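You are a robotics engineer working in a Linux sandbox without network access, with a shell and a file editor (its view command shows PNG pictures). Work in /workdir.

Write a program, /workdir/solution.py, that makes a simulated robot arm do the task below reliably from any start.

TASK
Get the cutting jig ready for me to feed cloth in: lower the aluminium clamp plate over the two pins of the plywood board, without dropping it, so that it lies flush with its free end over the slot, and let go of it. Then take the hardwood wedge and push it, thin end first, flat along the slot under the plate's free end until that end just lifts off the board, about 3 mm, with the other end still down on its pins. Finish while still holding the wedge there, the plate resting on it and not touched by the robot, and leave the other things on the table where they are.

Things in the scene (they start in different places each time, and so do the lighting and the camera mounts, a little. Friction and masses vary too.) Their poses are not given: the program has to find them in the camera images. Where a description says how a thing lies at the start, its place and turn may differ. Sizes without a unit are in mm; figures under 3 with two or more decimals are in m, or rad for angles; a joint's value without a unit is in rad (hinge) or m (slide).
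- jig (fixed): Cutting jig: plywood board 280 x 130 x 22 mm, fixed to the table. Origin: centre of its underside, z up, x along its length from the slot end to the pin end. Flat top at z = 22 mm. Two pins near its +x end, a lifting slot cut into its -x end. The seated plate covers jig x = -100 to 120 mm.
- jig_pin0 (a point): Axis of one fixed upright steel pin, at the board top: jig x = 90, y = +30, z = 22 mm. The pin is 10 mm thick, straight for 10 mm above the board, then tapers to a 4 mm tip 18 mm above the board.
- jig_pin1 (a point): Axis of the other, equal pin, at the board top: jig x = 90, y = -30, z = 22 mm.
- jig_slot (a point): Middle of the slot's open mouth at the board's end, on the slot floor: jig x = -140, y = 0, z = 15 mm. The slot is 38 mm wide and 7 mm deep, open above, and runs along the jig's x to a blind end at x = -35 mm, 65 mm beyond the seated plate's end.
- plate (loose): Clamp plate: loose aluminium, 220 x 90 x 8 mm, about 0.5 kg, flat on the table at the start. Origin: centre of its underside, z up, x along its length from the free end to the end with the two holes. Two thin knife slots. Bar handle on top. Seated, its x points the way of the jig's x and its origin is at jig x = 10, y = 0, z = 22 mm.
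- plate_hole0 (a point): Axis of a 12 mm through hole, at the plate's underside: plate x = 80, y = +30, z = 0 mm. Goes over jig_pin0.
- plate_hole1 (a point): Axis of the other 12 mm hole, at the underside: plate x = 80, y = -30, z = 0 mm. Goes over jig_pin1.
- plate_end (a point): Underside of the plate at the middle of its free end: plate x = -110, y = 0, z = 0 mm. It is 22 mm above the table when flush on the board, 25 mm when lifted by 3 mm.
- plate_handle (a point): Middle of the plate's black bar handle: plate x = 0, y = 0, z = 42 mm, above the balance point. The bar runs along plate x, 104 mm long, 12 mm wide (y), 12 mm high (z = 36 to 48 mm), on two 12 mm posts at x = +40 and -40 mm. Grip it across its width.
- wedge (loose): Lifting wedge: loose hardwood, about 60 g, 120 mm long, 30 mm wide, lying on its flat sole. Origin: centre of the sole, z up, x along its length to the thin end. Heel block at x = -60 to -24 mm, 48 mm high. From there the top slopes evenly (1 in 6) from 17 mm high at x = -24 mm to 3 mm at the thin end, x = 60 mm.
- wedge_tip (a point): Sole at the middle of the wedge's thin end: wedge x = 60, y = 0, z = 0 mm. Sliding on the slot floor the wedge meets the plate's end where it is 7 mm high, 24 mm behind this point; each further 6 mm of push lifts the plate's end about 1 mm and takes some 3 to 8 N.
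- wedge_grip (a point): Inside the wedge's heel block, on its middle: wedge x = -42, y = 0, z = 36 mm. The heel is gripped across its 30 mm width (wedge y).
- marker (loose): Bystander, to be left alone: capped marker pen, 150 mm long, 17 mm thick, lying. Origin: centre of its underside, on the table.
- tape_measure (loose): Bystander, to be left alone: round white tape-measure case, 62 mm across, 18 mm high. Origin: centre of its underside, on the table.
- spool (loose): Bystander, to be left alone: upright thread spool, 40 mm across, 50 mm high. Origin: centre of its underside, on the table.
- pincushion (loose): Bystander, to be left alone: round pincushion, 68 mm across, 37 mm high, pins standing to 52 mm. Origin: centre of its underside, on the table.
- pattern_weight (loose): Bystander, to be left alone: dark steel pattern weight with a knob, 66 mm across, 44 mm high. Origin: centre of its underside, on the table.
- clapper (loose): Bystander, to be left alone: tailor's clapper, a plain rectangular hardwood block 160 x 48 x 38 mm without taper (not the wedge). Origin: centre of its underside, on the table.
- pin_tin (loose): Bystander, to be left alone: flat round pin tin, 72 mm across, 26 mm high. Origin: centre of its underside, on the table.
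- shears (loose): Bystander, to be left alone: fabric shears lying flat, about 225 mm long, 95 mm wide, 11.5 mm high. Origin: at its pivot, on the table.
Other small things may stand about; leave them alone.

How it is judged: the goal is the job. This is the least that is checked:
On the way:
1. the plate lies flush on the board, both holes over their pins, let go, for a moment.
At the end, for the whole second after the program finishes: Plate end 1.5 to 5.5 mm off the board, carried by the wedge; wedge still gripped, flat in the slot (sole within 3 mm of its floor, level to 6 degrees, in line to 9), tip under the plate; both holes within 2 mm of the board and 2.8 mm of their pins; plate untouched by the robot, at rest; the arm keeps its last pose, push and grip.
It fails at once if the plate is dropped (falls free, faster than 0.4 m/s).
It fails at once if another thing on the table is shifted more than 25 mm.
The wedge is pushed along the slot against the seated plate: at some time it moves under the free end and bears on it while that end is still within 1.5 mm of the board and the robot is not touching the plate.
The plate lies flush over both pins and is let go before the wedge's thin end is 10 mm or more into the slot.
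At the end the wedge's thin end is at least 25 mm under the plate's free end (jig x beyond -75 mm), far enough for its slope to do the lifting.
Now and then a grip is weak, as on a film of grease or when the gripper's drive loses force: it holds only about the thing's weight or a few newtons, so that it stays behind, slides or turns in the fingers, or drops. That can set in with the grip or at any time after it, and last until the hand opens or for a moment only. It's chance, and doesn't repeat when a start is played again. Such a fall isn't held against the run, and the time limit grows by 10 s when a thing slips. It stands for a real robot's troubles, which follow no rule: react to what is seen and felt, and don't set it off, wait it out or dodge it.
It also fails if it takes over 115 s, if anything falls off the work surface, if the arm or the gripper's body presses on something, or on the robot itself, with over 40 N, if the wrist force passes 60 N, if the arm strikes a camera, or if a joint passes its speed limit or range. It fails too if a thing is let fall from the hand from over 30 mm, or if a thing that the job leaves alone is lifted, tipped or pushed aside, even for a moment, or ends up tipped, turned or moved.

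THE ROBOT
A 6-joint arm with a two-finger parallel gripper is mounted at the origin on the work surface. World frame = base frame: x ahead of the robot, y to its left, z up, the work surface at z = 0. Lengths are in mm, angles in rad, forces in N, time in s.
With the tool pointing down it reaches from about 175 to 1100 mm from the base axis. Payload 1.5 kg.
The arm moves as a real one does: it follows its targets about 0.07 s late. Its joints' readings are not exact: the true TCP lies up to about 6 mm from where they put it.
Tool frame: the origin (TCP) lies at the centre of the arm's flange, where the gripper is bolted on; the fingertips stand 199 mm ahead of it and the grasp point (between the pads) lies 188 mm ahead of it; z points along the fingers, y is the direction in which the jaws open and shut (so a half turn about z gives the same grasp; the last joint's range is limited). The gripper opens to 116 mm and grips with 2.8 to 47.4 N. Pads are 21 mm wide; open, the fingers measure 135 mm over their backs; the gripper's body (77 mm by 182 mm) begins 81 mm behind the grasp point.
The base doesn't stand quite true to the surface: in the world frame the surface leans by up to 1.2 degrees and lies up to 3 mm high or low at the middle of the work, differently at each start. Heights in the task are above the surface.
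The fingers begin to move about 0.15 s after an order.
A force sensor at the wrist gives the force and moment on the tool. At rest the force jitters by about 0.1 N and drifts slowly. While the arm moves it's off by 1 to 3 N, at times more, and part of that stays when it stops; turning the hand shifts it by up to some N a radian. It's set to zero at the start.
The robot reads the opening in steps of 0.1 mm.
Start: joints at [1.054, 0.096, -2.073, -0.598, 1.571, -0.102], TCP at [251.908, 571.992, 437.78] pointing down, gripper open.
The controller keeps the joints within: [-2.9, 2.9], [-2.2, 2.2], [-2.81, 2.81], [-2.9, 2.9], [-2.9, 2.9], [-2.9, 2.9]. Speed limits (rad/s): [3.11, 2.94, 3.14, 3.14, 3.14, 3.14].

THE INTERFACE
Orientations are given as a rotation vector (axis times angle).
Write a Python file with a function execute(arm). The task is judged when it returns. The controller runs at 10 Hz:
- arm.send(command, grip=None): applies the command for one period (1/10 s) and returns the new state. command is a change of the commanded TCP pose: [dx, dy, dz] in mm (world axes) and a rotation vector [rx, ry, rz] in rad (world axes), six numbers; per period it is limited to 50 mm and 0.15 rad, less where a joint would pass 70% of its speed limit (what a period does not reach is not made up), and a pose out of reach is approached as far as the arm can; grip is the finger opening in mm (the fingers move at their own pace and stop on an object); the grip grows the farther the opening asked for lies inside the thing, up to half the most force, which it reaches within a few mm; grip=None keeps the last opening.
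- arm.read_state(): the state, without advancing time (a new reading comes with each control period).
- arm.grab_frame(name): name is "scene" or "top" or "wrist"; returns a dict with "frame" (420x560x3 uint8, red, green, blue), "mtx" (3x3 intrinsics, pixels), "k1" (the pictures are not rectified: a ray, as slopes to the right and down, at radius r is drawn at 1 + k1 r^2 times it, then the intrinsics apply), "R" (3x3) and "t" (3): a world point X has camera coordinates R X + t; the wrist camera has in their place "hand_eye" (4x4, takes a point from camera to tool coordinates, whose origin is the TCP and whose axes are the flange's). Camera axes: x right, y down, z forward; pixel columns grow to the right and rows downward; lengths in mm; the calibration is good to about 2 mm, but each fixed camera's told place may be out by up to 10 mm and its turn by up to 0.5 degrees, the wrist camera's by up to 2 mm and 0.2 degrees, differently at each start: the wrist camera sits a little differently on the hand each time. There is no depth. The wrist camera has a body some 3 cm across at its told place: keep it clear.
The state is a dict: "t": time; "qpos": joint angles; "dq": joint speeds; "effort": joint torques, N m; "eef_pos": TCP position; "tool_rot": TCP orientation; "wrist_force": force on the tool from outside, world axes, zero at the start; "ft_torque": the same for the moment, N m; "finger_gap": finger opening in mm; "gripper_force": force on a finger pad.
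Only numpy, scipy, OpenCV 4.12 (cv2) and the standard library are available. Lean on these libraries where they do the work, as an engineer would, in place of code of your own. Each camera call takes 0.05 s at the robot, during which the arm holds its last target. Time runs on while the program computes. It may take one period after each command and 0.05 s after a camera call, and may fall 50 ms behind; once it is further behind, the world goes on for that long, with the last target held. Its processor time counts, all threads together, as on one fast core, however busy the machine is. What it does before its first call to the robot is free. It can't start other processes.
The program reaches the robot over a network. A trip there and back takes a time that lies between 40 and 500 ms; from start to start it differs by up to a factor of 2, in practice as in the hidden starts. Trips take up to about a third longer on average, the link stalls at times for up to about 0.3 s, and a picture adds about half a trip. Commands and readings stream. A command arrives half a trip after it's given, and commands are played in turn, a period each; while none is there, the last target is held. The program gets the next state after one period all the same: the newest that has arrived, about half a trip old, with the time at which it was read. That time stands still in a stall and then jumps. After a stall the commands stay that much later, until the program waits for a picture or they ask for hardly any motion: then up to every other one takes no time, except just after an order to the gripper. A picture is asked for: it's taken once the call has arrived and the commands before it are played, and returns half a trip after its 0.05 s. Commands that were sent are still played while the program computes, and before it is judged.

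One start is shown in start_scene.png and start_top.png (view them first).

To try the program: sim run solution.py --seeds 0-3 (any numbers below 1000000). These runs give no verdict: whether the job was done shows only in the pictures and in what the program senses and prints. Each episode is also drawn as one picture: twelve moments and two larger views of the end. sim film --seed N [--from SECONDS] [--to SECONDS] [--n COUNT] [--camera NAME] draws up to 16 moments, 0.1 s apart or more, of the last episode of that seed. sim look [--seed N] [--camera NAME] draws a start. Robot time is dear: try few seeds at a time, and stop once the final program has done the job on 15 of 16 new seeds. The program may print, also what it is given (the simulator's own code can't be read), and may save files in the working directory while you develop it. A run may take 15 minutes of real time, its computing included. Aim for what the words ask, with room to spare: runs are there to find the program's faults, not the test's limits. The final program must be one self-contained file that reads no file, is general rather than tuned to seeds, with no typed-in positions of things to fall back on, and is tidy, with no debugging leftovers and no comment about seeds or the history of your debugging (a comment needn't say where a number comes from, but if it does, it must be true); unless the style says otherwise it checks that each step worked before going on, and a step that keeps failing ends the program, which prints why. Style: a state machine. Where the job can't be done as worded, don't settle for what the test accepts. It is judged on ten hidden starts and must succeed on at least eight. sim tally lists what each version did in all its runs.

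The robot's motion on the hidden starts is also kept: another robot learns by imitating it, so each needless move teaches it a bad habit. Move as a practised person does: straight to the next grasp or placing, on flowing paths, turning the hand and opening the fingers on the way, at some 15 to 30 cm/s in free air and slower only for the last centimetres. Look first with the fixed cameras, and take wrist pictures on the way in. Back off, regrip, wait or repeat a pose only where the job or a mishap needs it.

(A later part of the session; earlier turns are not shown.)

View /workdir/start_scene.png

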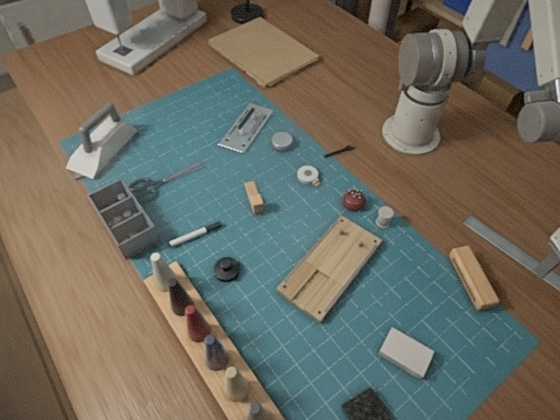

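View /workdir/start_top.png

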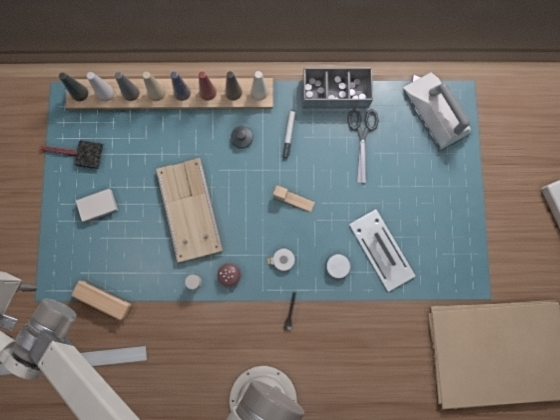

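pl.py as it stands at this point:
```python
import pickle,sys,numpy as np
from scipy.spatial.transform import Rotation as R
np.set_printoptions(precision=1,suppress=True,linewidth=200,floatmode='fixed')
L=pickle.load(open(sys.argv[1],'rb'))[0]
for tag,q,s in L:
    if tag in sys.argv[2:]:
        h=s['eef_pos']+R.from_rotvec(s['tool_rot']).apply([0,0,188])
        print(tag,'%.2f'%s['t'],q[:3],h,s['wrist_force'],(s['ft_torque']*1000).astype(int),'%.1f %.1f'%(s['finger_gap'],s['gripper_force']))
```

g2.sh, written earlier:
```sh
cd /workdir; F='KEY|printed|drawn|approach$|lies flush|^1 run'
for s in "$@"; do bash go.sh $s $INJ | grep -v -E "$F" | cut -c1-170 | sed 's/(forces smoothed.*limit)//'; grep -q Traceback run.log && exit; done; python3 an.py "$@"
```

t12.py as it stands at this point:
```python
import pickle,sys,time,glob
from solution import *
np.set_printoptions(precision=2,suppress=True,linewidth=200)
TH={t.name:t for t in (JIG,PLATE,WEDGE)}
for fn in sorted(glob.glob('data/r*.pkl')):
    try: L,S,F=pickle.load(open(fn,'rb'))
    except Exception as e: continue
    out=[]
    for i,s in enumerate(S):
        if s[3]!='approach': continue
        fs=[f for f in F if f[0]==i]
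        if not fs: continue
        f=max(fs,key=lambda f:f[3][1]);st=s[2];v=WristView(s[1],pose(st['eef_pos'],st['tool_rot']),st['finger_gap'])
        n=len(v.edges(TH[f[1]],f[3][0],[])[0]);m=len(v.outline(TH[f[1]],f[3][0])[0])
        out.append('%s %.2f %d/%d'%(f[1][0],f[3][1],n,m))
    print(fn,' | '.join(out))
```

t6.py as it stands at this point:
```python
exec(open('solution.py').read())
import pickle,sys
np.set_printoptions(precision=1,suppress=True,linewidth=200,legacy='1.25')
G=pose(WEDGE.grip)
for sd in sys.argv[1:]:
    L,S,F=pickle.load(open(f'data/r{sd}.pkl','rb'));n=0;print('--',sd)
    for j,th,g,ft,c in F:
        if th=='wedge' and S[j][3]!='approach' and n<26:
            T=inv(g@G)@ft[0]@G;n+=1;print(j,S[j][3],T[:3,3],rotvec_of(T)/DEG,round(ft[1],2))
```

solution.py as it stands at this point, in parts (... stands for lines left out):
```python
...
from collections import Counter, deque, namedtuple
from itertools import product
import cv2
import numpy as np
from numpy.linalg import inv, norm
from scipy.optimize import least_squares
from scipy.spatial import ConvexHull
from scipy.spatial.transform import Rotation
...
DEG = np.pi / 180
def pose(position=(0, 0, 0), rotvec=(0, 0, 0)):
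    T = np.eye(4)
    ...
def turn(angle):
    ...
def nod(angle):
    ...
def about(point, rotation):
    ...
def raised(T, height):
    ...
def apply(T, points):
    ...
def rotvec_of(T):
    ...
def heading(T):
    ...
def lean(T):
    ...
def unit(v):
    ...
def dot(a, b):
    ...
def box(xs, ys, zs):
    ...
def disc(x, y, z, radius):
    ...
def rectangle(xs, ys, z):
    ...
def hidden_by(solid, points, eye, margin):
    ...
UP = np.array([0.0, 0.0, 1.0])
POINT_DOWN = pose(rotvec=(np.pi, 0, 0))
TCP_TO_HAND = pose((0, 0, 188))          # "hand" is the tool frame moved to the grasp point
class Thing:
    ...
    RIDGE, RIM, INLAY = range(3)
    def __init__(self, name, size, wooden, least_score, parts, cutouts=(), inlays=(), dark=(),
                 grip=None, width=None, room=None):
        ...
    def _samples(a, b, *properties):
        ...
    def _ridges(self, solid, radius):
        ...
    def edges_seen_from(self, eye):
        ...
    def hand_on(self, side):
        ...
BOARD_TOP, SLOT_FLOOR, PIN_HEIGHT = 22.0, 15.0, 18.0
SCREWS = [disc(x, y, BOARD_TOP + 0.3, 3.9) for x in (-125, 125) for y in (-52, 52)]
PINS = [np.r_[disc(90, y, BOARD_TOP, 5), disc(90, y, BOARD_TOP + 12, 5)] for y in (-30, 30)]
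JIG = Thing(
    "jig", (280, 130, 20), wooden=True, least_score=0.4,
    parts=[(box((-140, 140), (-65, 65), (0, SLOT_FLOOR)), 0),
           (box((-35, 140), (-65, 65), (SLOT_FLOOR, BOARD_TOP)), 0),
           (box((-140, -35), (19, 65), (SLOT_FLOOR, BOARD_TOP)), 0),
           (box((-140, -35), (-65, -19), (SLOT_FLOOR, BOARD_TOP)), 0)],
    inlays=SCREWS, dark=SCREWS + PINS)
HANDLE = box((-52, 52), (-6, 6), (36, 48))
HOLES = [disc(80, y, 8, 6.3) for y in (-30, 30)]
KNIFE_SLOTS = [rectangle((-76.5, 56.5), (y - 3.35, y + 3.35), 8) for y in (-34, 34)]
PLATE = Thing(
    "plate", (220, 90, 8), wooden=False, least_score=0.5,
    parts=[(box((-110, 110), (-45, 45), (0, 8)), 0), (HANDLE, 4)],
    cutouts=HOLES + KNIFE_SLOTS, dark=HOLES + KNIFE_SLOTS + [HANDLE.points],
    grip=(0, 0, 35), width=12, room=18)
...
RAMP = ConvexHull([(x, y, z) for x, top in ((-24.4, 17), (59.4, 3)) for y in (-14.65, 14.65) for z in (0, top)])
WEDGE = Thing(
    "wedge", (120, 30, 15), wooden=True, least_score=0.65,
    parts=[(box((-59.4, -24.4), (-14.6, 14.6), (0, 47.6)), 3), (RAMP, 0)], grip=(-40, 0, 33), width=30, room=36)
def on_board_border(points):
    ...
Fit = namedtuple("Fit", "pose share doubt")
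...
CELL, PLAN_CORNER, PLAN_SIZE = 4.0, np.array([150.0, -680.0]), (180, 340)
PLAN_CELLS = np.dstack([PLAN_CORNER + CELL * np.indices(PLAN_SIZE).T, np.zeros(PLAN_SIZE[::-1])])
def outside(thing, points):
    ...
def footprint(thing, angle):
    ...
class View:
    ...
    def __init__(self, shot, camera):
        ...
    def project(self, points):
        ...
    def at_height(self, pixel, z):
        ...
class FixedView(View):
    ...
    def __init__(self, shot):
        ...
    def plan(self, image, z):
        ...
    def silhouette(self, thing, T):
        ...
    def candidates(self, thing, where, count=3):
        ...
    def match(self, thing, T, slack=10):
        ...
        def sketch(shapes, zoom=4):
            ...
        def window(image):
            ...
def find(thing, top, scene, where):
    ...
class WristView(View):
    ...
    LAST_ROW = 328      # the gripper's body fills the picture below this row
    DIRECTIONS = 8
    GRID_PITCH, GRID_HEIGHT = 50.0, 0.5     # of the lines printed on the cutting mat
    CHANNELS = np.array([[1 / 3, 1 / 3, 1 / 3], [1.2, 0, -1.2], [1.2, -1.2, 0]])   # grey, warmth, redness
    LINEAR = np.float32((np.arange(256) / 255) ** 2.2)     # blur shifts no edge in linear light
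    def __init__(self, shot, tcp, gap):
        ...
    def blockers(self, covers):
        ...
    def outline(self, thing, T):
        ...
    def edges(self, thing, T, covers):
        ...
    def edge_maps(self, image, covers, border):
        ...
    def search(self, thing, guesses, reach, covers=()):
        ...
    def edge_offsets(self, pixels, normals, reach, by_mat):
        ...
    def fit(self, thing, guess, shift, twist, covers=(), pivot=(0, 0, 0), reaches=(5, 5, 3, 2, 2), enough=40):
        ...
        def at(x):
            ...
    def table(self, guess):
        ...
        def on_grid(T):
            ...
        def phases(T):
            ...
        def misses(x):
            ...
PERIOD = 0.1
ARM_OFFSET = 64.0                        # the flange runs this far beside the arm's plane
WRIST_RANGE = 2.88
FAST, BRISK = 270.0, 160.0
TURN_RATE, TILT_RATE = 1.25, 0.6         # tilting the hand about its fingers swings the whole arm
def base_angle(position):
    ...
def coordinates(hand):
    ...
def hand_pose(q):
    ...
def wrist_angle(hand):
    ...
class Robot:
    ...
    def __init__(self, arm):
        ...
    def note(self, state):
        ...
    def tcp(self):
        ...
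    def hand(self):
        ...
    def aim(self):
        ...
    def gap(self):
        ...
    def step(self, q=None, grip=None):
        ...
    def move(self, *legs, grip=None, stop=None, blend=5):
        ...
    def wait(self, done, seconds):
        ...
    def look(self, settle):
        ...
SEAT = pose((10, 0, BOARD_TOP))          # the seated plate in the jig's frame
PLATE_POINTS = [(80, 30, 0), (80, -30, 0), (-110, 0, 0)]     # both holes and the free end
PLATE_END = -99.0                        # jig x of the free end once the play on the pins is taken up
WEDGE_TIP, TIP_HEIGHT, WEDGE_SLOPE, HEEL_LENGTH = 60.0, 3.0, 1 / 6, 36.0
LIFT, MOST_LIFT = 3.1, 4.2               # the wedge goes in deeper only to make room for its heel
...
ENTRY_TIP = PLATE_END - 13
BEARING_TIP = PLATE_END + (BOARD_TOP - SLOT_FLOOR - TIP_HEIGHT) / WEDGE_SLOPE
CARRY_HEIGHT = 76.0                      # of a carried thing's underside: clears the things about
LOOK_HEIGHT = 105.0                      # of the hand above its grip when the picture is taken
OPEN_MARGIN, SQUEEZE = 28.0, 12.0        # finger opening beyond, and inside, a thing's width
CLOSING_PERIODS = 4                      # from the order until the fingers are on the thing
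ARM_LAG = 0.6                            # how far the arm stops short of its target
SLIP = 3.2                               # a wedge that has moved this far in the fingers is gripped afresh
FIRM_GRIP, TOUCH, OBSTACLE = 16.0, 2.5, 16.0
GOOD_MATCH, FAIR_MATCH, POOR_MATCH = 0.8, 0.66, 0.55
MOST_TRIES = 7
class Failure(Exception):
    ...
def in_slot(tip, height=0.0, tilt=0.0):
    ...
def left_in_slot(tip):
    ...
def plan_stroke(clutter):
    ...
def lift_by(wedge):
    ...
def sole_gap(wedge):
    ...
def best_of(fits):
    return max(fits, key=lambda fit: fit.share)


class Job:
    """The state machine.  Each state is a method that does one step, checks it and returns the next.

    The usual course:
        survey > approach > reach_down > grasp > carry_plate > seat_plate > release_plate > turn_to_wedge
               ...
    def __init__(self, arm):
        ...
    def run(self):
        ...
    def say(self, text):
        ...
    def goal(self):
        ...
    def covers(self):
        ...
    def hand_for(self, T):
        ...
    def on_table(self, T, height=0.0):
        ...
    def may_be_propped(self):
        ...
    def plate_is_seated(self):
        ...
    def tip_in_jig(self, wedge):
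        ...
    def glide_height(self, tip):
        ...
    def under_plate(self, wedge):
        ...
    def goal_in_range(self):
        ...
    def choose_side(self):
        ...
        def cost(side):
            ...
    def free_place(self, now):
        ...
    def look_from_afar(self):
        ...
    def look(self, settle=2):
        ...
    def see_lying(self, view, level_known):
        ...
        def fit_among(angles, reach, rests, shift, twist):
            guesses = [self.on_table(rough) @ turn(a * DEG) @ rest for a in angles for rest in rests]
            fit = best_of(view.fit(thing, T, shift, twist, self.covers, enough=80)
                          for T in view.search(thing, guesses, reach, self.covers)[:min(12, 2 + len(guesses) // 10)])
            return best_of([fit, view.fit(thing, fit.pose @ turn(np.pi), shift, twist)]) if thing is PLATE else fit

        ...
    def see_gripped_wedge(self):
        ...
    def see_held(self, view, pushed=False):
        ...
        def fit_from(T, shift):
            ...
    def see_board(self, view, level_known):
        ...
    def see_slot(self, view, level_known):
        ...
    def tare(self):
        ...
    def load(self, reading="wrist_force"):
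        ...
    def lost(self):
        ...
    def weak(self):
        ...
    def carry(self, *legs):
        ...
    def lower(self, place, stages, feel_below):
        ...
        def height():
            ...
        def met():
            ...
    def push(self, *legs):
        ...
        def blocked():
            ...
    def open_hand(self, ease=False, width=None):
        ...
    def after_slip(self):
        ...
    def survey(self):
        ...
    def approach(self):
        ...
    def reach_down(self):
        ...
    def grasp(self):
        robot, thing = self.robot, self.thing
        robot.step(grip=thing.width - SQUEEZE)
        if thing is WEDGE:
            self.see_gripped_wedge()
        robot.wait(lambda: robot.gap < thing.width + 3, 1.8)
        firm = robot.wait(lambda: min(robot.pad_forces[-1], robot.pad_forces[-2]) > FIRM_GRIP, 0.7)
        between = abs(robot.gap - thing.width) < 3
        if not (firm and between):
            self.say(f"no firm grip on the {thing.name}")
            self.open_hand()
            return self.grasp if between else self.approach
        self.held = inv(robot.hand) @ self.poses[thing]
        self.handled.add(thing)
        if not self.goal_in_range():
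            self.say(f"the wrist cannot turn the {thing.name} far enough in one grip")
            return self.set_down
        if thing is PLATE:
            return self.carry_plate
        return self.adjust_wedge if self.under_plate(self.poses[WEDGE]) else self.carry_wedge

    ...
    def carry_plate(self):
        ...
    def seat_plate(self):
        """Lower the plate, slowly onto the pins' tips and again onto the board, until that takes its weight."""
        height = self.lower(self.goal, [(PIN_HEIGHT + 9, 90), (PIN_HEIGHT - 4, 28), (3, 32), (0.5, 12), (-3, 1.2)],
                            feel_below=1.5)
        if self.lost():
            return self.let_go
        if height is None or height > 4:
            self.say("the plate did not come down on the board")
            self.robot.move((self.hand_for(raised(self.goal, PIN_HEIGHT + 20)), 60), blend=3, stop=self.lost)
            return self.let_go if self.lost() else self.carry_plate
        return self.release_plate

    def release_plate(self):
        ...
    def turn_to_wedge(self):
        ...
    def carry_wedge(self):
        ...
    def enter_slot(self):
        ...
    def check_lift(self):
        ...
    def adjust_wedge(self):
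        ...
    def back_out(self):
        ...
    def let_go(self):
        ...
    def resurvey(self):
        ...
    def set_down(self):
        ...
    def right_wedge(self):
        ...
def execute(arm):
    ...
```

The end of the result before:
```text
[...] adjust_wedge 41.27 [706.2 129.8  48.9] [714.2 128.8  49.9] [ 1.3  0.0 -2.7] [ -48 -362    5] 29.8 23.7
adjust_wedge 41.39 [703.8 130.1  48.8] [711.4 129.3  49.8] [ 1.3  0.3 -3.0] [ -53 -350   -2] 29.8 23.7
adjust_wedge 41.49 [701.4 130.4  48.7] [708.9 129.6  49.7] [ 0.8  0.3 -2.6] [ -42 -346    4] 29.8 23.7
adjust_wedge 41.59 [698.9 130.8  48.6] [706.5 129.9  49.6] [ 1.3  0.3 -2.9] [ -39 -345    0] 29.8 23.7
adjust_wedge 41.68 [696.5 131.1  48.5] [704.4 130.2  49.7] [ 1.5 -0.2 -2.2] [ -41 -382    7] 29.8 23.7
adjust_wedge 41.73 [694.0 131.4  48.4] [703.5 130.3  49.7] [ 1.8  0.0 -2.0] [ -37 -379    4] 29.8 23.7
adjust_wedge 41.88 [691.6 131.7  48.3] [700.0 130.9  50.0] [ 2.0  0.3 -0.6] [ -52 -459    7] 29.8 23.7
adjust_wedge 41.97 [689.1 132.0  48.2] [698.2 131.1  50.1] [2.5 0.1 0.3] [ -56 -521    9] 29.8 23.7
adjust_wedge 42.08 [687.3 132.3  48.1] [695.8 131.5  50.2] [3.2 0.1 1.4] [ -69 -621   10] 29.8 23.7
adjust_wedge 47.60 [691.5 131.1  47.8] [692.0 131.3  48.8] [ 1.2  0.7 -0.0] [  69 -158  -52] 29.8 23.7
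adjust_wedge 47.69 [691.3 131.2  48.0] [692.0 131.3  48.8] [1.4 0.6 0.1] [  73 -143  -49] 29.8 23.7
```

```bash
cd /workdir && cat > t16.py <<'E'
import pickle,glob,os
from solution import *
np.set_printoptions(precision=2,suppress=True,linewidth=200)
L,S,F=pickle.load(open('data/r232.pkl','rb'))
for i,n,g,f,c in F:
    if i<5:print(i,'%.2f'%f[1],f[0][:3,3],'%.1f'%(heading(f[0])/DEG))
cv2.imwrite('m.png',np.hstack([S[2][1]['frame'],S[0][1]['frame']])[...,::-1])
for fn in sorted(glob.glob('data/r*.pkl'),key=os.path.getmtime)[-36:]:
    L,S,F=pickle.load(open(fn,'rb'));st=S[2][2];v=WristView(S[2][1],pose(st['eef_pos'],st['tool_rot']),st['finger_gap'])
    g=[f for f in F if f[0]==2][0];T=g[3][0];o=[]
    top,sc=FixedView(S[0][1]),FixedView(S[1][1]);_,R=find(PLATE,top,sc,True)
    for a in(0,np.pi):
        f=v.fit(PLATE,T@turn(a),(6,6,.1),(.05,.05,3));p,px,nr=v.edges(PLATE,f.pose,[]);off,val=v.edge_offsets(px,nr,2,np.zeros(len(p),bool));m=val&(abs(off)<1)
        k=(abs(p[:,0])>56)&(abs(p[:,0])<100)&(abs(p[:,1])<40)
        s,T2=top.match(PLATE,R@turn(a),5)
        o.append('%.2f ends %d/%d afar %.2f'%(f.share,m[k].sum(),k.sum(),(s+sc.match(PLATE,T2)[0])/2))
    print(fn[6:-4],' | '.join(o))
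E
python3 t16.py
```

View /workdir/m.png

```text
2 0.95 [ 440.93 -398.19    8.9 ] -41.9
2 0.71 [ 445.6  -397.81   -5.96] -41.4
2 0.95 [ 440.67 -398.16    9.44] 138.1
3 0.95 [ 440.66 -398.14   10.15] 138.3
3 0.95 [ 440.67 -398.14   10.12] 138.3
3 0.97 [ 440.67 -398.15   10.16] -41.7
4 0.85 [ 440.76 -398.37   10.05] -41.7
4 0.85 [ 440.75 -398.37   10.06] -41.7
4 0.85 [ 440.74 -398.36   10.03] 138.3
4 0.99 ends 14/17 afar 0.77 | 0.95 ends 3/20 afar 0.74
5 0.99 ends 24/28 afar 0.84 | 0.97 ends 5/17 afar 0.78
6 0.97 ends 20/28 afar 0.75 | 0.96 ends 7/18 afar 0.71
3 1.00 ends 18/18 afar 0.84 | 0.92 ends 5/26 afar 0.80
7 0.99 ends 24/26 afar 0.87 | 0.95 ends 1/17 afar 0.82
8 0.97 ends 18/25 afar 0.88 | 0.95 ends 6/18 afar 0.84
11 0.97 ends 16/23 afar 0.86 | 0.91 ends 3/28 afar 0.78
9 0.98 ends 12/17 afar 0.81 | 0.93 ends 5/24 afar 0.77
10 0.98 ends 12/17 afar 0.88 | 0.93 ends 6/26 afar 0.83
12 0.98 ends 15/18 afar 0.88 | 0.90 ends 2/26 afar 0.83
14 0.98 ends 11/17 afar 0.81 | 0.94 ends 9/25 afar 0.76
19 0.95 ends 13/18 afar 0.83 | 0.89 ends 9/25 afar 0.78
13 0.98 ends 12/17 afar 0.79 | 0.92 ends 3/25 afar 0.75
16 0.95 ends 9/16 afar 0.83 | 0.90 ends 4/23 afar 0.77
181 0.97 ends 14/17 afar 0.75 | 0.93 ends 9/28 afar 0.70
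15 0.95 ends 10/18 afar 0.83 | 0.93 ends 7/20 afar 0.79
17 0.99 ends 16/20 afar 0.83 | 0.95 ends 5/18 afar 0.79
18 1.00 ends 17/17 afar 0.79 | 0.93 ends 4/25 afar 0.75
20 0.96 ends 9/14 afar 0.86 | 0.91 ends 4/23 afar 0.82
21 0.97 ends 20/28 afar 0.83 | 0.95 ends 4/17 afar 0.77
22 0.98 ends 12/17 afar 0.81 | 0.91 ends 2/25 afar 0.77
23 0.98 ends 12/18 afar 0.83 | 0.90 ends 1/26 afar 0.79
129 0.99 ends 23/26 afar 0.82 | 0.97 ends 7/17 afar 0.78
184 0.97 ends 10/18 afar 0.83 | 0.92 ends 1/25 afar 0.79
30 0.97 ends 10/18 afar 0.78 | 0.92 ends 3/25 afar 0.74
31 0.97 ends 20/26 afar 0.83 | 0.93 ends 6/21 afar 0.78
33 0.98 ends 14/20 afar 0.84 | 0.95 ends 2/18 afar 0.79
34 0.99 ends 22/25 afar 0.83 | 0.95 ends 3/18 afar 0.78
32 1.00 ends 18/18 afar 0.88 | 0.95 ends 1/15 afar 0.82
204 0.98 ends 21/24 afar 0.86 | 0.95 ends 6/17 afar 0.82
206 0.99 ends 14/17 afar 0.84 | 0.92 ends 1/26 afar 0.80
2200 0.98 ends 12/17 afar 0.83 | 0.93 ends 4/25 afar 0.80
220 0.98 ends 12/17 afar 0.83 | 0.93 ends 3/25 afar 0.80
228 0.98 ends 12/18 afar 0.89 | 0.93 ends 7/25 afar 0.83
232 0.95 ends 19/28 afar 0.79 | 0.95 ends 9/17 afar 0.75
229 0.99 ends 17/18 afar 0.90 | 0.91 ends 2/28 afar 0.85
```

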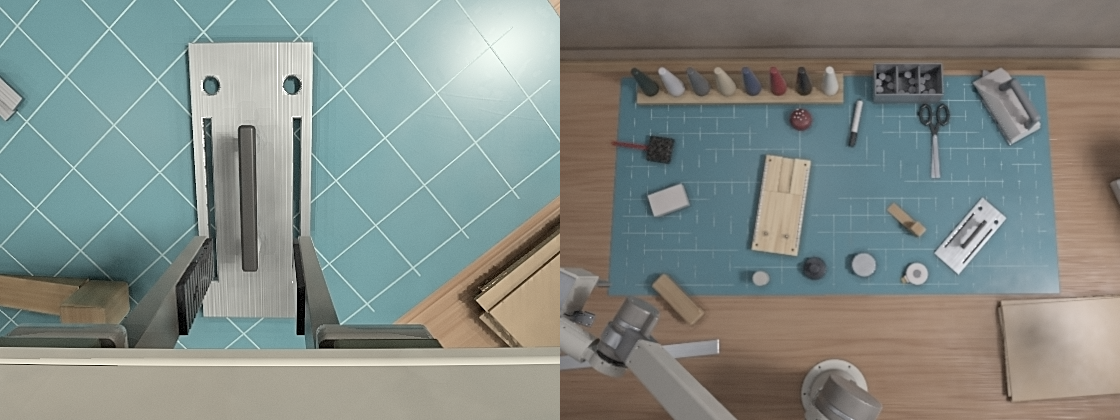

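```bash
cd /workdir && python3 - <<'E'
p=open('p3.py').read()
a='''            return best_of([fit, view.fit(thing, fit.pose @ turn(np.pi), shift, twist)]) if thing is PLATE else fit
'''
assert a in p
p=p.replace(a,'''            if thing is PLATE:           # it looks much the same end for end: reversing it takes clear evidence
                turned = view.fit(thing, fit.pose @ turn(np.pi), shift, twist, enough=80)
                fit = max(fit, turned, key=lambda f: f.share + 0.015 * dot(f.pose[:3, 0], rough[:3, 0]))
            return fit
''')
open('p3.py','w').write(p)
E
cat p1.py p2.py p3.py > solution.py; awk 'length>120{print FNR}' solution.py; md5sum solution.py; rm final.log; for r in 240-243 244-247; do sim run solution.py --seeds $r | tee -a final.log | sed 's/(forces smoothed.*limit)//' | grep -v -E "printed|lies flush|drawn"; done
```

```text
d8f50c4881efa22c248307e9fcae4f89  solution.py
seed 240: ran (40.38 s, 0.78 s of it while the program computed)
  peaks : {'wrist_N': 6.51, 'joint_speed': 0.47}
      7.8 s: the wrist cannot turn the plate far enough in one grip
     38.9 s: done: the wedge holds the plate's end about 3.0 mm off the board
seed 241: ran (39.85 s, 0.92 s of it while the program computed)
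  peaks : {'wrist_N': 7.5, 'joint_speed': 0.35}
     15.9 s: the plate is not seen to lie flush
     38.4 s: done: the wedge holds the plate's end about 3.1 mm off the board
seed 242: ran (27.88 s, 0.74 s of it while the program computed)
  peaks : {'wrist_N': 8.85, 'joint_speed': 0.24}
     26.4 s: done: the wedge holds the plate's end about 3.5 mm off the board
seed 243: ran (27.07 s, 0.71 s of it while the program computed)
  peaks : {'wrist_N': 8.38, 'joint_speed': 0.47}
     14.9 s: something stands behind the slot: the wedge has to start heel up and level out past it
     25.6 s: done: the wedge holds the plate's end about 2.9 mm off the board
4 run
seed 244: ran (28.63 s, 0.65 s of it while the program computed)
  peaks : {'wrist_N': 7.15, 'joint_speed': 0.47}
     27.2 s: done: the wedge holds the plate's end about 3.0 mm off the board
seed 245: ran (40.41 s, 1.24 s of it while the program computed)
  peaks : {'wrist_N': 10.46, 'joint_speed': 0.36}
     15.0 s: the plate is not seen to lie flush
     38.9 s: done: the wedge holds the plate's end about 2.9 mm off the board
seed 246: ran (28.72 s, 0.72 s of it while the program computed)
  peaks : {'wrist_N': 10.72, 'joint_speed': 0.27}
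     27.2 s: done: the wedge holds the plate's end about 3.0 mm off the board
seed 247: ran (29.31 s, 0.68 s of it while the program computed)
  peaks : {'wrist_N': 9.42, 'joint_speed': 0.28}
     27.8 s: done: the wedge holds the plate's end about 2.9 mm off the board
4 run
```

```bash
cd /workdir && sim film --seed 241 --from 12 --to 27 --n 16 --camera wrist | tail -1; cp $(ls -t pics/part_*_241.png | head -1) m.png; bash g2.sh 241 245;  python3 - <<'E'
import pickle
from solution import *
np.set_printoptions(precision=2,suppress=True,linewidth=200)
for sd in (241,245):
  L,S,F=pickle.load(open(f'data/r{sd}.pkl','rb'))
  ref=max([f for f in F if f[1]=='jig' and f[0]==min(g[0] for g in F if g[1]=='jig')],key=lambda f:f[3][1]-.1*(f[3][2].max()>1))[3][0]
  for i,n,g,f,c in F:
    if n!='wedge' and i>2 and S[i][3] in('carry_plate','release_plate','approach'):
        d=inv(ref@(SEAT if n=='plate' else np.eye(4)))@f[0];print(sd,i,S[i][3],n,'%.2f'%f[1],f[2],'fit',d[:3,3],rotvec_of(d)/DEG)
E
python3 pl.py data/r241.pkl seat_plate release_plate | sed -n 8,34p
```

View /workdir/m.png

```text
picture: /workdir/pics/part_6_241.png
seed 241: ran (79.39 s, 3.23 s of it while the program computed)
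  peaks : {'wrist_N': 15.36, 'joint_speed': 0.32}
     16.7 s: the plate is not seen to lie flush
     25.4 s: the plate is not seen to lie flush
     36.1 s: the plate is not seen to lie flush
     45.1 s: the plate is not seen to lie flush
     56.0 s: the plate is not seen to lie flush
     66.7 s: the plate is not seen to lie flush
     76.8 s: the plate did not come down on the board
    Stopped carry_plate was tried 7 times for the plate
seed 245: ran (31.7 s, 0.86 s of it while the program computed)
  peaks : {'wrist_N': 13.81, 'joint_speed': 0.36}
    29.4 check_lift side 3 [45.74 -0.18  1.13 -0.01  0.14 -0.01] [ 2.27 -0.39  0.71]
     30.1 s: done: the wedge holds the plate's end about 2.9 mm off the board
    END [-2.17 -0.33 -0.06  0.02  0.16 -0.01] [ 2.86 -0.36  3.3 ]
241 {'seat_plate': 13, 'release_plate': 14} q6max 2.80 []  shares p0.98 p0.85 j0.99 p0.92 p0.93 p0.85 j0.99 p0.88 p0.94 p0.81 j0.99 p0.93 p0.95 p0.85 j0.99 p0.92 p0.92 p0.81 j0.99 p0.94 p0.94 p0.82 j0.99 p0.91 p0.96 p0.90 j0.97
245 {'release_plate': 16} q6max 2.75 []  onset 18-22 mm before end shares p0.99 p0.87 j1.00 p0.94 w0.99 w0.93 w0.71 j1.00 j0.68 w0.71
241 3 carry_plate plate 0.85 [0.21 0.08 0.34] fit [ 5.68  4.27 34.76] [ 0.71  0.32 -0.92]
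241 3 carry_plate jig 0.99 [0.08 0.1  0.26] fit [0. 0. 0.] [0. 0. 0.]
241 3 carry_plate jig 0.80 [0.42 0.14 0.27] fit [-7.27  0.01  0.03] [ 0. -0. -0.]
241 3 carry_plate jig 0.99 [0.08 0.1  0.26] fit [-0.  0.  0.] [-0.  0. -0.]
241 3 carry_plate jig 0.99 [0.08 0.1  0.26] fit [0. 0. 0.] [ 0.  0. -0.]
241 3 carry_plate jig 0.83 [0.09 0.11 0.26] fit [3.46 0.02 0.01] [ 0.01  0.   -0.02]
241 3 carry_plate jig 0.54 [0.28 0.12 0.26] fit [9.46 0.   0.01] [ 0. -0.  0.]
241 4 release_plate plate 0.92 [0.07 0.08 0.37] fit [ 0.83  0.93 -3.51] [ 0.56 -0.72  0.46]
241 5 approach plate 0.53 [0.09 0.09 0.1 ] fit [ 22.87  25.25 -21.73] [ 0.08 -0.13 -0.16]
241 5 approach plate 0.57 [0.1  0.07 0.1 ] fit [ 22.85 -34.92 -22.78] [ 0.08 -0.13 -0.29]
241 5 approach plate 0.57 [0.1  0.07 0.1 ] fit [ 22.84 -34.97 -22.77] [ -0.2   -0.12 179.6 ]
241 5 approach plate 0.90 [0.09 0.11 0.57] fit [-0.66  0.42 -1.18] [0.34 0.02 0.54]
241 5 approach plate 0.90 [0.1  0.1  0.61] fit [-0.48  0.8  -3.16] [ 0.7  -0.4   0.48]
241 5 approach plate 0.70 [0.15 0.09 0.57] fit [18.07  0.96 -3.03] [ 0.81 -2.53  0.01]
241 5 approach plate 0.91 [0.09 0.1  0.55] fit [-0.71  0.49 -1.56] [ 0.41 -0.14  0.51]
241 5 approach plate 0.90 [0.16 0.1  0.54] fit [-0.67  0.55 -1.79] [ 0.47 -0.14  0.51]
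241 5 approach plate 0.90 [0.1  0.1  0.56] fit [-0.66  0.53 -1.73] [ 0.44 -0.23  0.5 ]
241 5 approach plate 0.93 [0.1 0.1 0.6] fit [ 0.06  1.6  -7.29] [ 1.45 -0.78  0.47]
241 5 approach plate 0.91 [0.12 0.1  0.63] fit [ 0.12  1.6  -7.12] [   0.76    2.27 -179.48]
241 6 carry_plate plate 0.85 [0.22 0.09 0.31] fit [ 7.67 -0.2  44.16] [0.01 1.49 0.35]
241 6 carry_plate jig 0.99 [0.2  0.09 0.22] fit [-0.06  2.89 -0.86] [ 0.06 -0.08 -0.32]
241 6 carry_plate jig 0.92 [6.   0.1  0.22] fit [-8.04  2.94 -0.86] [ 0.06 -0.08 -0.31]
241 6 carry_plate jig 0.92 [6.   0.1  0.22] fit [-4.04  2.91 -0.86] [ 0.06 -0.08 -0.31]
241 6 carry_plate jig 0.99 [0.2  0.09 0.22] fit [-0.06  2.89 -0.86] [ 0.06 -0.08 -0.32]
241 6 carry_plate jig 0.99 [0.2  0.09 0.22] fit [-0.06  2.89 -0.86] [ 0.06 -0.08 -0.32]
241 6 carry_plate jig 0.52 [6.   0.09 0.22] fit [ 7.96  2.85 -0.85] [ 0.06 -0.08 -0.31]
241 7 release_plate plate 0.88 [0.08 0.08 0.36] fit [ 0.29  3.15 -3.2 ] [ 0.59 -0.62 -0.38]
241 8 approach plate 0.46 [0.28 0.07 0.1 ] fit [ 31.72  25.39 -22.95] [ 0.15 -0.3   0.13]
241 8 approach plate 0.41 [0.14 0.08 0.1 ] fit [ 26.36   7.42 -23.34] [ 0.14 -0.3   2.25]
241 8 approach plate 0.47 [0.31 0.07 0.1 ] fit [ 31.69  25.32 -22.92] [   0.46    0.26 -179.88]
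241 8 approach plate 0.92 [0.09 0.1  0.56] fit [ 1.09  3.04 -3.75] [ 0.63 -0.65 -0.32]
241 8 approach plate 0.92 [0.09 0.1  0.56] fit [ 1.11  3.07 -3.98] [ 0.66 -0.74 -0.34]
241 8 approach plate 0.70 [0.2  0.09 0.54] fit [20.53  2.77 -2.66] [ 0.5  -0.3  -0.22]
241 8 approach plate 0.94 [0.18 0.1  0.57] fit [ 1.16  3.15 -4.29] [ 0.73 -0.75 -0.35]
241 8 approach plate 0.51 [0.31 0.09 0.45] fit [25.94  3.55 -7.24] [ 1.3  -6.3  -1.13]
241 8 approach plate 0.93 [0.17 0.1  0.54] fit [ 1.12  3.09 -3.98] [ 0.68 -0.65 -0.33]
241 8 approach plate 0.93 [0.1  0.1  0.59] fit [ 1.79  4.05 -8.81] [ 1.56 -1.35 -0.34]
241 8 approach plate 0.88 [0.1  0.1  0.51] fit [ 1.04  2.98 -3.36] [ -0.82  -0.91 179.71]
241 9 carry_plate plate 0.76 [0.16 0.09 0.32] fit [ 5.28  2.51 39.85] [ 0.1   0.63 -0.1 ]
241 9 carry_plate plate 0.70 [0.19 0.09 0.33] fit [ 7.98  2.64 37.68] [ 0.03 -3.01 -0.39]
241 9 carry_plate plate 0.77 [0.18 0.09 0.33] fit [ 8.03  2.68 36.08] [ 0.1  -4.71 -0.26]
241 9 carry_plate plate 0.74 [0.18 0.09 0.31] fit [ 7.79  2.64 37.4 ] [ 0.08 -4.14 -0.3 ]
241 9 carry_plate plate 0.81 [0.19 0.09 0.32] fit [ 5.3   2.82 38.65] [ 0.14  0.05 -0.26]
241 9 carry_plate jig 0.99 [0.08 0.08 0.22] fit [ 0.54  1.61 -0.76] [ 0.07 -0.08 -0.16]
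241 9 carry_plate jig 0.87 [6.   0.1  0.22] fit [-8.11  1.63 -0.76] [ 0.07 -0.08 -0.15]
241 9 carry_plate jig 0.89 [0.81 0.09 0.22] fit [-2.75  1.62 -0.76] [ 0.07 -0.08 -0.15]
241 9 carry_plate jig 0.99 [0.08 0.08 0.22] fit [ 0.55  1.61 -0.76] [ 0.06 -0.08 -0.15]
241 9 carry_plate jig 0.91 [0.08 0.08 0.22] fit [ 4.19  1.64 -0.75] [ 0.09 -0.09 -0.2 ]
241 9 carry_plate jig 0.52 [0.23 0.08 0.22] fit [10.01  1.58 -0.75] [ 0.07 -0.08 -0.16]
241 10 release_plate plate 0.93 [0.07 0.08 0.36] fit [ 0.18  2.27 -3.26] [ 0.54 -0.69 -0.31]
241 11 approach plate 0.40 [0.24 0.08 0.1 ] fit [ 28.33  25.76 -21.47] [ 0.09 -0.13 -0.2 ]
241 11 approach plate 0.43 [0.11 0.08 0.1 ] fit [ 22.78  25.   -21.48] [ 0.09 -0.13  1.3 ]
241 11 approach plate 0.61 [0.09 0.08 0.1 ] fit [ 22.7   25.12 -21.46] [   0.2     0.18 -179.88]
241 11 approach plate 0.92 [0.1  0.1  0.59] fit [-1.32  2.56 -2.75] [ 0.67 -0.69 -0.44]
241 11 approach plate 0.92 [0.1  0.11 0.63] fit [-0.99  2.94 -4.63] [ 1.04 -0.06 -0.25]
241 11 approach plate 0.69 [0.18 0.09 0.55] fit [18.06  2.32 -2.05] [ 0.64 -0.78 -0.44]
241 11 approach plate 0.95 [0.09 0.1  0.58] fit [-1.24  2.68 -3.36] [ 0.76 -0.9  -0.47]
241 11 approach plate 0.91 [0.17 0.1  0.56] fit [-1.15  2.74 -3.67] [ 0.85 -0.3  -0.33]
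241 11 approach plate 0.92 [0.09 0.1  0.59] fit [-1.29  2.61 -3.01] [ 0.71 -0.85 -0.47]
241 11 approach plate 0.93 [0.1  0.11 0.62] fit [-0.72  3.44 -7.19] [ 1.45 -1.05 -0.41]
241 11 approach plate 0.89 [0.1  0.1  0.55] fit [-1.45  2.4  -1.89] [ -0.83  -0.86 179.59]
241 12 carry_plate plate 0.79 [0.17 0.09 0.33] fit [ 7.51  2.35 39.28] [0.25 2.12 0.  ]
241 12 carry_plate plate 0.85 [0.2  0.08 0.31] fit [ 9.06  2.12 39.3 ] [ 0.08  0.52 -0.22]
241 12 carry_plate plate 0.84 [0.17 0.08 0.33] fit [ 8.99  2.17 38.85] [ 0.05 -0.01 -0.25]
241 12 carry_plate plate 0.82 [0.18 0.08 0.33] fit [ 9.35  2.53 36.15] [ 0.14 -0.99 -0.22]
241 12 carry_plate plate 0.78 [0.27 0.08 0.33] fit [ 9.2   2.49 35.85] [ 0.1  -1.78 -0.25]
241 12 carry_plate jig 0.99 [0.08 0.08 0.22] fit [ 0.71  1.65 -0.98] [ 0.06 -0.13 -0.15]
241 12 carry_plate jig 0.86 [0.57 0.1  0.23] fit [-6.58  1.68 -1.  ] [ 0.06 -0.13 -0.15]
241 12 carry_plate jig 0.99 [0.08 0.08 0.22] fit [ 0.71  1.64 -0.97] [ 0.06 -0.13 -0.15]
241 12 carry_plate jig 0.99 [0.08 0.08 0.22] fit [ 0.7   1.65 -0.98] [ 0.06 -0.13 -0.15]
241 12 carry_plate jig 0.89 [0.08 0.08 0.22] fit [ 4.49  1.62 -0.97] [ 0.05 -0.13 -0.12]
241 12 carry_plate jig 0.75 [0.1  0.08 0.22] fit [10.38  1.6  -0.95] [ 0.04 -0.13 -0.11]
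241 13 release_plate plate 0.92 [0.08 0.08 0.36] fit [ 0.64  1.9  -3.83] [ 0.62 -0.64 -0.21]
241 14 approach plate 0.43 [0.25 0.07 0.1 ] fit [ 32.05  24.01 -23.1 ] [ 0.15 -0.3   0.79]
241 14 approach plate 0.42 [0.14 0.08 0.1 ] fit [ 26.48   6.18 -23.48] [ 0.15 -0.31  2.  ]
241 14 approach plate 0.43 [0.29 0.07 0.1 ] fit [ 32.23  23.89 -23.08] [   0.47    0.25 -179.19]
241 14 approach plate 0.90 [0.09 0.1  0.55] fit [ 1.82  1.47 -3.77] [ 0.61 -0.7  -0.15]
241 14 approach plate 0.92 [0.1  0.1  0.58] fit [ 1.96  1.72 -5.03] [ 0.86 -0.98 -0.17]
241 14 approach plate 0.55 [0.26 0.09 0.52] fit [24.09  0.81 -0.3 ] [0.17 1.05 0.16]
241 14 approach plate 0.91 [0.18 0.1  0.57] fit [ 1.9   1.6  -4.42] [ 0.73 -0.81 -0.18]
241 14 approach plate 0.50 [0.29 0.09 0.49] fit [25.98  1.96 -5.97] [ 1.3  -8.26 -0.92]
241 14 approach plate 0.89 [0.17 0.1  0.56] fit [ 2.22  1.8  -5.28] [1.   0.26 0.05]
241 14 approach plate 0.92 [0.1  0.1  0.59] fit [ 2.6   2.51 -9.04] [ 1.62 -1.24 -0.14]
241 14 approach plate 0.87 [0.1  0.1  0.55] fit [ 1.67  1.26 -2.62] [ -0.68  -0.73 179.89]
241 15 carry_plate plate 0.81 [0.17 0.1  0.32] fit [ 5.66  1.17 40.48] [0.12 0.92 0.09]
241 15 carry_plate jig 0.99 [0.08 0.08 0.22] fit [ 0.62  1.65 -0.84] [ 0.07 -0.1  -0.18]
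241 15 carry_plate jig 0.87 [6.   0.1  0.22] fit [-7.33  1.64 -0.85] [ 0.06 -0.1  -0.14]
241 15 carry_plate jig 0.89 [2.18 0.09 0.22] fit [-5.75  1.65 -0.87] [ 0.06 -0.1  -0.15]
241 15 carry_plate jig 0.99 [0.08 0.08 0.22] fit [ 0.62  1.65 -0.84] [ 0.07 -0.1  -0.18]
241 15 carry_plate jig 0.93 [0.08 0.08 0.22] fit [ 4.1   1.61 -0.84] [ 0.06 -0.1  -0.15]
241 15 carry_plate jig 0.65 [0.12 0.08 0.22] fit [ 9.97  1.6  -0.82] [ 0.05 -0.1  -0.13]
241 16 release_plate plate 0.94 [0.07 0.08 0.37] fit [ 0.22  2.1  -3.62] [ 0.51 -0.8  -0.23]
241 17 approach plate 0.44 [0.26 0.07 0.1 ] fit [ 28.26  24.61 -21.42] [ 0.08 -0.13  0.19]
241 17 approach plate 0.49 [0.1  0.08 0.1 ] fit [ 22.89   6.27 -21.8 ] [ 0.08 -0.13  0.87]
241 17 approach plate 0.53 [0.09 0.08 0.1 ] fit [ 22.88   5.71 -21.8 ] [ -0.2   -0.15 179.95]
241 17 approach plate 0.91 [0.09 0.11 0.56] fit [-1.15  1.59 -2.21] [ 0.55 -0.5  -0.26]
241 17 approach plate 0.92 [0.1  0.1  0.59] fit [-1.05  1.73 -2.94] [ 0.66 -0.77 -0.31]
241 17 approach plate 0.69 [0.17 0.1  0.58] fit [18.26  1.44 -1.66] [ 0.56 -0.53 -0.25]
241 17 approach plate 0.92 [0.09 0.1  0.6 ] fit [-1.07  1.71 -2.84] [ 0.65 -0.79 -0.31]
241 17 approach plate 0.94 [0.18 0.1  0.57] fit [-1.03  1.75 -3.01] [ 0.68 -0.64 -0.28]
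241 17 approach plate 0.91 [0.09 0.11 0.61] fit [-1.1   1.67 -2.65] [ 0.61 -0.72 -0.3 ]
241 17 approach plate 0.93 [0.1  0.11 0.62] fit [-0.48  2.58 -7.23] [ 1.44 -1.06 -0.24]
241 17 approach plate 0.86 [0.1  0.11 0.57] fit [-1.31  1.36 -0.95] [ -0.12  -0.61 179.84]
241 18 carry_plate plate 0.82 [0.18 0.09 0.33] fit [ 7.62  2.11 34.35] [ 0.12  0.52 -0.08]
241 18 carry_plate jig 0.99 [0.08 0.08 0.22] fit [ 0.56  1.66 -0.97] [ 0.06 -0.09 -0.17]
241 18 carry_plate jig 0.85 [0.59 0.1  0.23] fit [-6.48  1.68 -0.97] [ 0.07 -0.09 -0.17]
241 18 carry_plate jig 0.99 [0.08 0.08 0.22] fit [ 0.63  1.66 -0.97] [ 0.07 -0.09 -0.18]
241 18 carry_plate jig 0.99 [0.08 0.08 0.22] fit [ 0.56  1.66 -0.97] [ 0.06 -0.09 -0.16]
241 18 carry_plate jig 0.91 [0.08 0.08 0.22] fit [ 4.14  1.66 -0.97] [ 0.07 -0.09 -0.17]
241 18 carry_plate jig 0.83 [0.09 0.08 0.22] fit [10.09  1.63 -0.96] [ 0.07 -0.09 -0.16]
241 19 release_plate plate 0.91 [0.08 0.08 0.38] fit [ 0.46  1.9  -3.29] [ 0.53 -0.73 -0.33]
241 20 approach plate 0.57 [0.09 0.08 0.1 ] fit [ 22.87  24.12 -21.64] [ 0.12 -0.12  0.37]
241 20 approach plate 0.50 [0.09 0.08 0.1 ] fit [ 22.9    6.14 -22.05] [ 0.11 -0.11  0.6 ]
241 20 approach plate 0.61 [0.09 0.07 0.1 ] fit [ 22.88  23.64 -21.63] [   0.19    0.2  -179.86]
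241 20 approach plate 0.93 [0.1 0.1 0.6] fit [-0.9   1.69 -2.98] [ 0.72 -0.77 -0.36]
241 20 approach plate 0.96 [0.1  0.1  0.58] fit [-0.83  1.81 -3.62] [ 0.82 -0.99 -0.38]
241 20 approach plate 0.70 [0.17 0.09 0.54] fit [18.38  1.55 -2.5 ] [ 0.67 -0.62 -0.32]
241 20 approach plate 0.93 [0.09 0.1  0.6 ] fit [-0.89  1.72 -3.13] [ 0.74 -0.89 -0.37]
241 20 approach plate 0.94 [0.18 0.1  0.57] fit [-0.87  1.76 -3.29] [ 0.78 -0.86 -0.37]
241 20 approach plate 0.91 [0.11 0.11 0.63] fit [-0.24  2.68 -7.9 ] [ 1.61 -1.28 -0.34]
241 20 approach plate 0.93 [0.09 0.11 0.61] fit [-0.89  1.73 -3.2 ] [ 0.75 -0.94 -0.38]
241 20 approach plate 0.90 [0.09 0.09 0.49] fit [-0.96  1.68 -2.74] [ -1.32  -1.12 179.62]
241 21 carry_plate plate 0.90 [0.16 0.08 0.3 ] fit [ 9.01  2.34 38.34] [ 0.03  0.18 -0.14]
241 21 carry_plate jig 0.97 [0.19 0.09 0.22] fit [ 0.76  1.67 -1.  ] [ 0.09 -0.09 -0.15]
241 21 carry_plate jig 0.85 [6.   0.1  0.23] fit [-7.4   1.69 -1.01] [ 0.08 -0.09 -0.14]
241 21 carry_plate jig 0.97 [0.19 0.09 0.22] fit [ 0.76  1.67 -1.  ] [ 0.09 -0.09 -0.15]
241 21 carry_plate jig 0.97 [0.19 0.09 0.22] fit [ 0.76  1.67 -1.  ] [ 0.09 -0.09 -0.15]
241 21 carry_plate jig 0.97 [0.19 0.09 0.22] fit [ 0.76  1.68 -1.  ] [ 0.09 -0.09 -0.15]
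241 21 carry_plate jig 0.70 [0.54 0.08 0.22] fit [11.35  1.64 -0.99] [ 0.08 -0.1  -0.14]
245 3 carry_plate plate 0.87 [0.16 0.1  0.3 ] fit [ 9.25  2.51 36.91] [ 0.55 -1.3   0.09]
245 3 carry_plate jig 0.80 [0.42 0.12 0.29] fit [-18.58  -0.01   0.02] [-0.    0.    0.03]
245 3 carry_plate jig 0.81 [0.43 0.11 0.29] fit [-7.23 -0.01  0.02] [-0.   -0.    0.03]
245 3 carry_plate jig 0.99 [0.2  0.1  0.29] fit [-0.01 -0.    0.  ] [-0. -0.  0.]
245 3 carry_plate jig 1.00 [0.19 0.1  0.29] fit [0. 0. 0.] [ 0.  0. -0.]
245 3 carry_plate jig 0.43 [0.27 0.09 0.29] fit [ 6.59 -0.01  0.02] [-0.   -0.01  0.03]
245 3 carry_plate jig 0.43 [0.23 0.09 0.29] fit [11.11 -0.    0.03] [-0.   -0.01  0.03]
245 4 release_plate plate 0.94 [0.07 0.08 0.37] fit [ 0.39 -0.24 -1.14] [ 0.23 -0.81  0.14]
seat_plate 13.85 [518.3 156.2  79.8] [518.1 158.3  89.2] [ 2.0  0.3 -4.4] [-32 -16  60] 11.7 23.7
seat_plate 13.95 [518.3 156.3  76.7] [518.8 158.4  87.4] [ 2.0  0.6 -4.1] [ -3 -16  61] 11.7 23.7
seat_plate 14.06 [518.3 156.3  73.6] [519.4 157.8  84.8] [ 1.7  0.5 -4.3] [-36 -17  63] 11.7 23.7
seat_plate 14.17 [518.3 156.4  70.8] [519.9 157.3  81.8] [ 1.5 -0.3 -4.3] [-116   56   87] 11.7 23.7
seat_plate 14.23 [518.3 156.4  68.9] [520.0 157.1  79.8] [ 0.6 -0.9 -3.5] [-295  303  167] 11.7 23.7
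seat_plate 14.36 [518.3 156.4  67.7] [520.1 156.8  75.8] [-0.8 -1.8 -2.2] [-552  803  254] 11.7 23.8
seat_plate 14.44 [518.3 156.4  67.2] [519.9 156.7  73.2] [-0.7 -1.7 -2.2] [-604  820  267] 11.7 23.8
seat_plate 14.57 [518.3 156.4  66.9] [518.5 156.5  69.6] [ 0.3 -1.4 -4.4] [-500  443  238] 11.7 23.7
seat_plate 14.67 [518.3 156.4  66.8] [518.4 156.5  68.5] [ 0.0 -1.6 -4.1] [-536  451  240] 11.7 23.7
seat_plate 14.77 [518.3 156.4  66.7] [518.4 156.5  68.1] [-0.1 -1.7 -3.5] [-542  466  230] 11.7 23.7
seat_plate 14.87 [518.3 156.4  66.6] [518.4 156.5  68.0] [-0.1 -1.9 -3.7] [-541  433  232] 11.7 23.7
seat_plate 14.96 [518.3 156.4  66.5] [518.4 156.5  67.9] [ 0.0 -2.0 -3.8] [-525  425  230] 11.7 23.7
seat_plate 15.06 [518.3 156.4  66.4] [518.3 156.5  67.8] [ 0.2 -1.9 -3.7] [-527  402  223] 11.7 23.7
seat_plate 15.12 [518.3 156.4  66.2] [518.3 156.5  67.7] [ 0.3 -1.6 -3.7] [-510  385  223] 11.7 23.7
seat_plate 15.25 [518.3 156.4  66.1] [518.3 156.5  67.5] [ 0.2 -1.6 -3.9] [-492  356  221] 11.7 23.7
seat_plate 15.37 [518.3 156.4  66.0] [518.2 156.5  67.3] [ 0.6 -1.5 -4.0] [-492  336  220] 11.7 23.7
seat_plate 15.45 [518.3 156.4  65.9] [518.2 156.5  67.2] [ 0.4 -1.5 -3.8] [-493  331  216] 11.7 23.7
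seat_plate 15.57 [518.3 156.4  65.8] [518.2 156.5  67.0] [ 0.3 -1.5 -3.8] [-489  347  228] 11.7 23.7
release_plate 15.67 [518.3 156.4  65.7] [518.2 156.5  66.9] [ 0.1 -1.7 -3.5] [-503  368  226] 11.7 23.7
release_plate 15.76 [518.2 156.5  67.6] [518.2 156.5  66.8] [-0.1 -1.7 -3.5] [-514  389  226] 11.7 23.7
release_plate 15.83 [518.2 156.5  67.6] [518.2 156.4  66.7] [-0.3 -1.8 -3.3] [-531  411  240] 11.7 23.7
release_plate 15.93 [518.2 156.5  67.6] [518.1 156.5  66.6] [-0.4 -2.0 -3.0] [-544  431  244] 11.7 23.7
release_plate 16.06 [518.2 156.5  67.6] [518.1 156.5  66.5] [-0.3 -2.1 -3.4] [-605  399  236] 11.7 23.7
release_plate 16.17 [518.2 156.5  67.6] [518.3 157.0  66.8] [2.1 0.3 0.2] [-39 -34  73] 18.0 0.0
seat_plate 22.37 [513.9 156.0 103.1] [513.0 156.1 103.5] [ 1.7  0.4 -4.5] [-26  -7  77] 11.2 23.7
seat_plate 22.46 [514.7 155.6 101.1] [513.0 156.1 103.5] [ 1.7  0.4 -4.3] [-25 -21  74] 11.2 23.7
seat_plate 22.56 [517.0 154.3  95.0] [513.0 156.1 103.5] [ 1.8  0.2 -4.3] [-28 -20  68] 11.2 23.7
```

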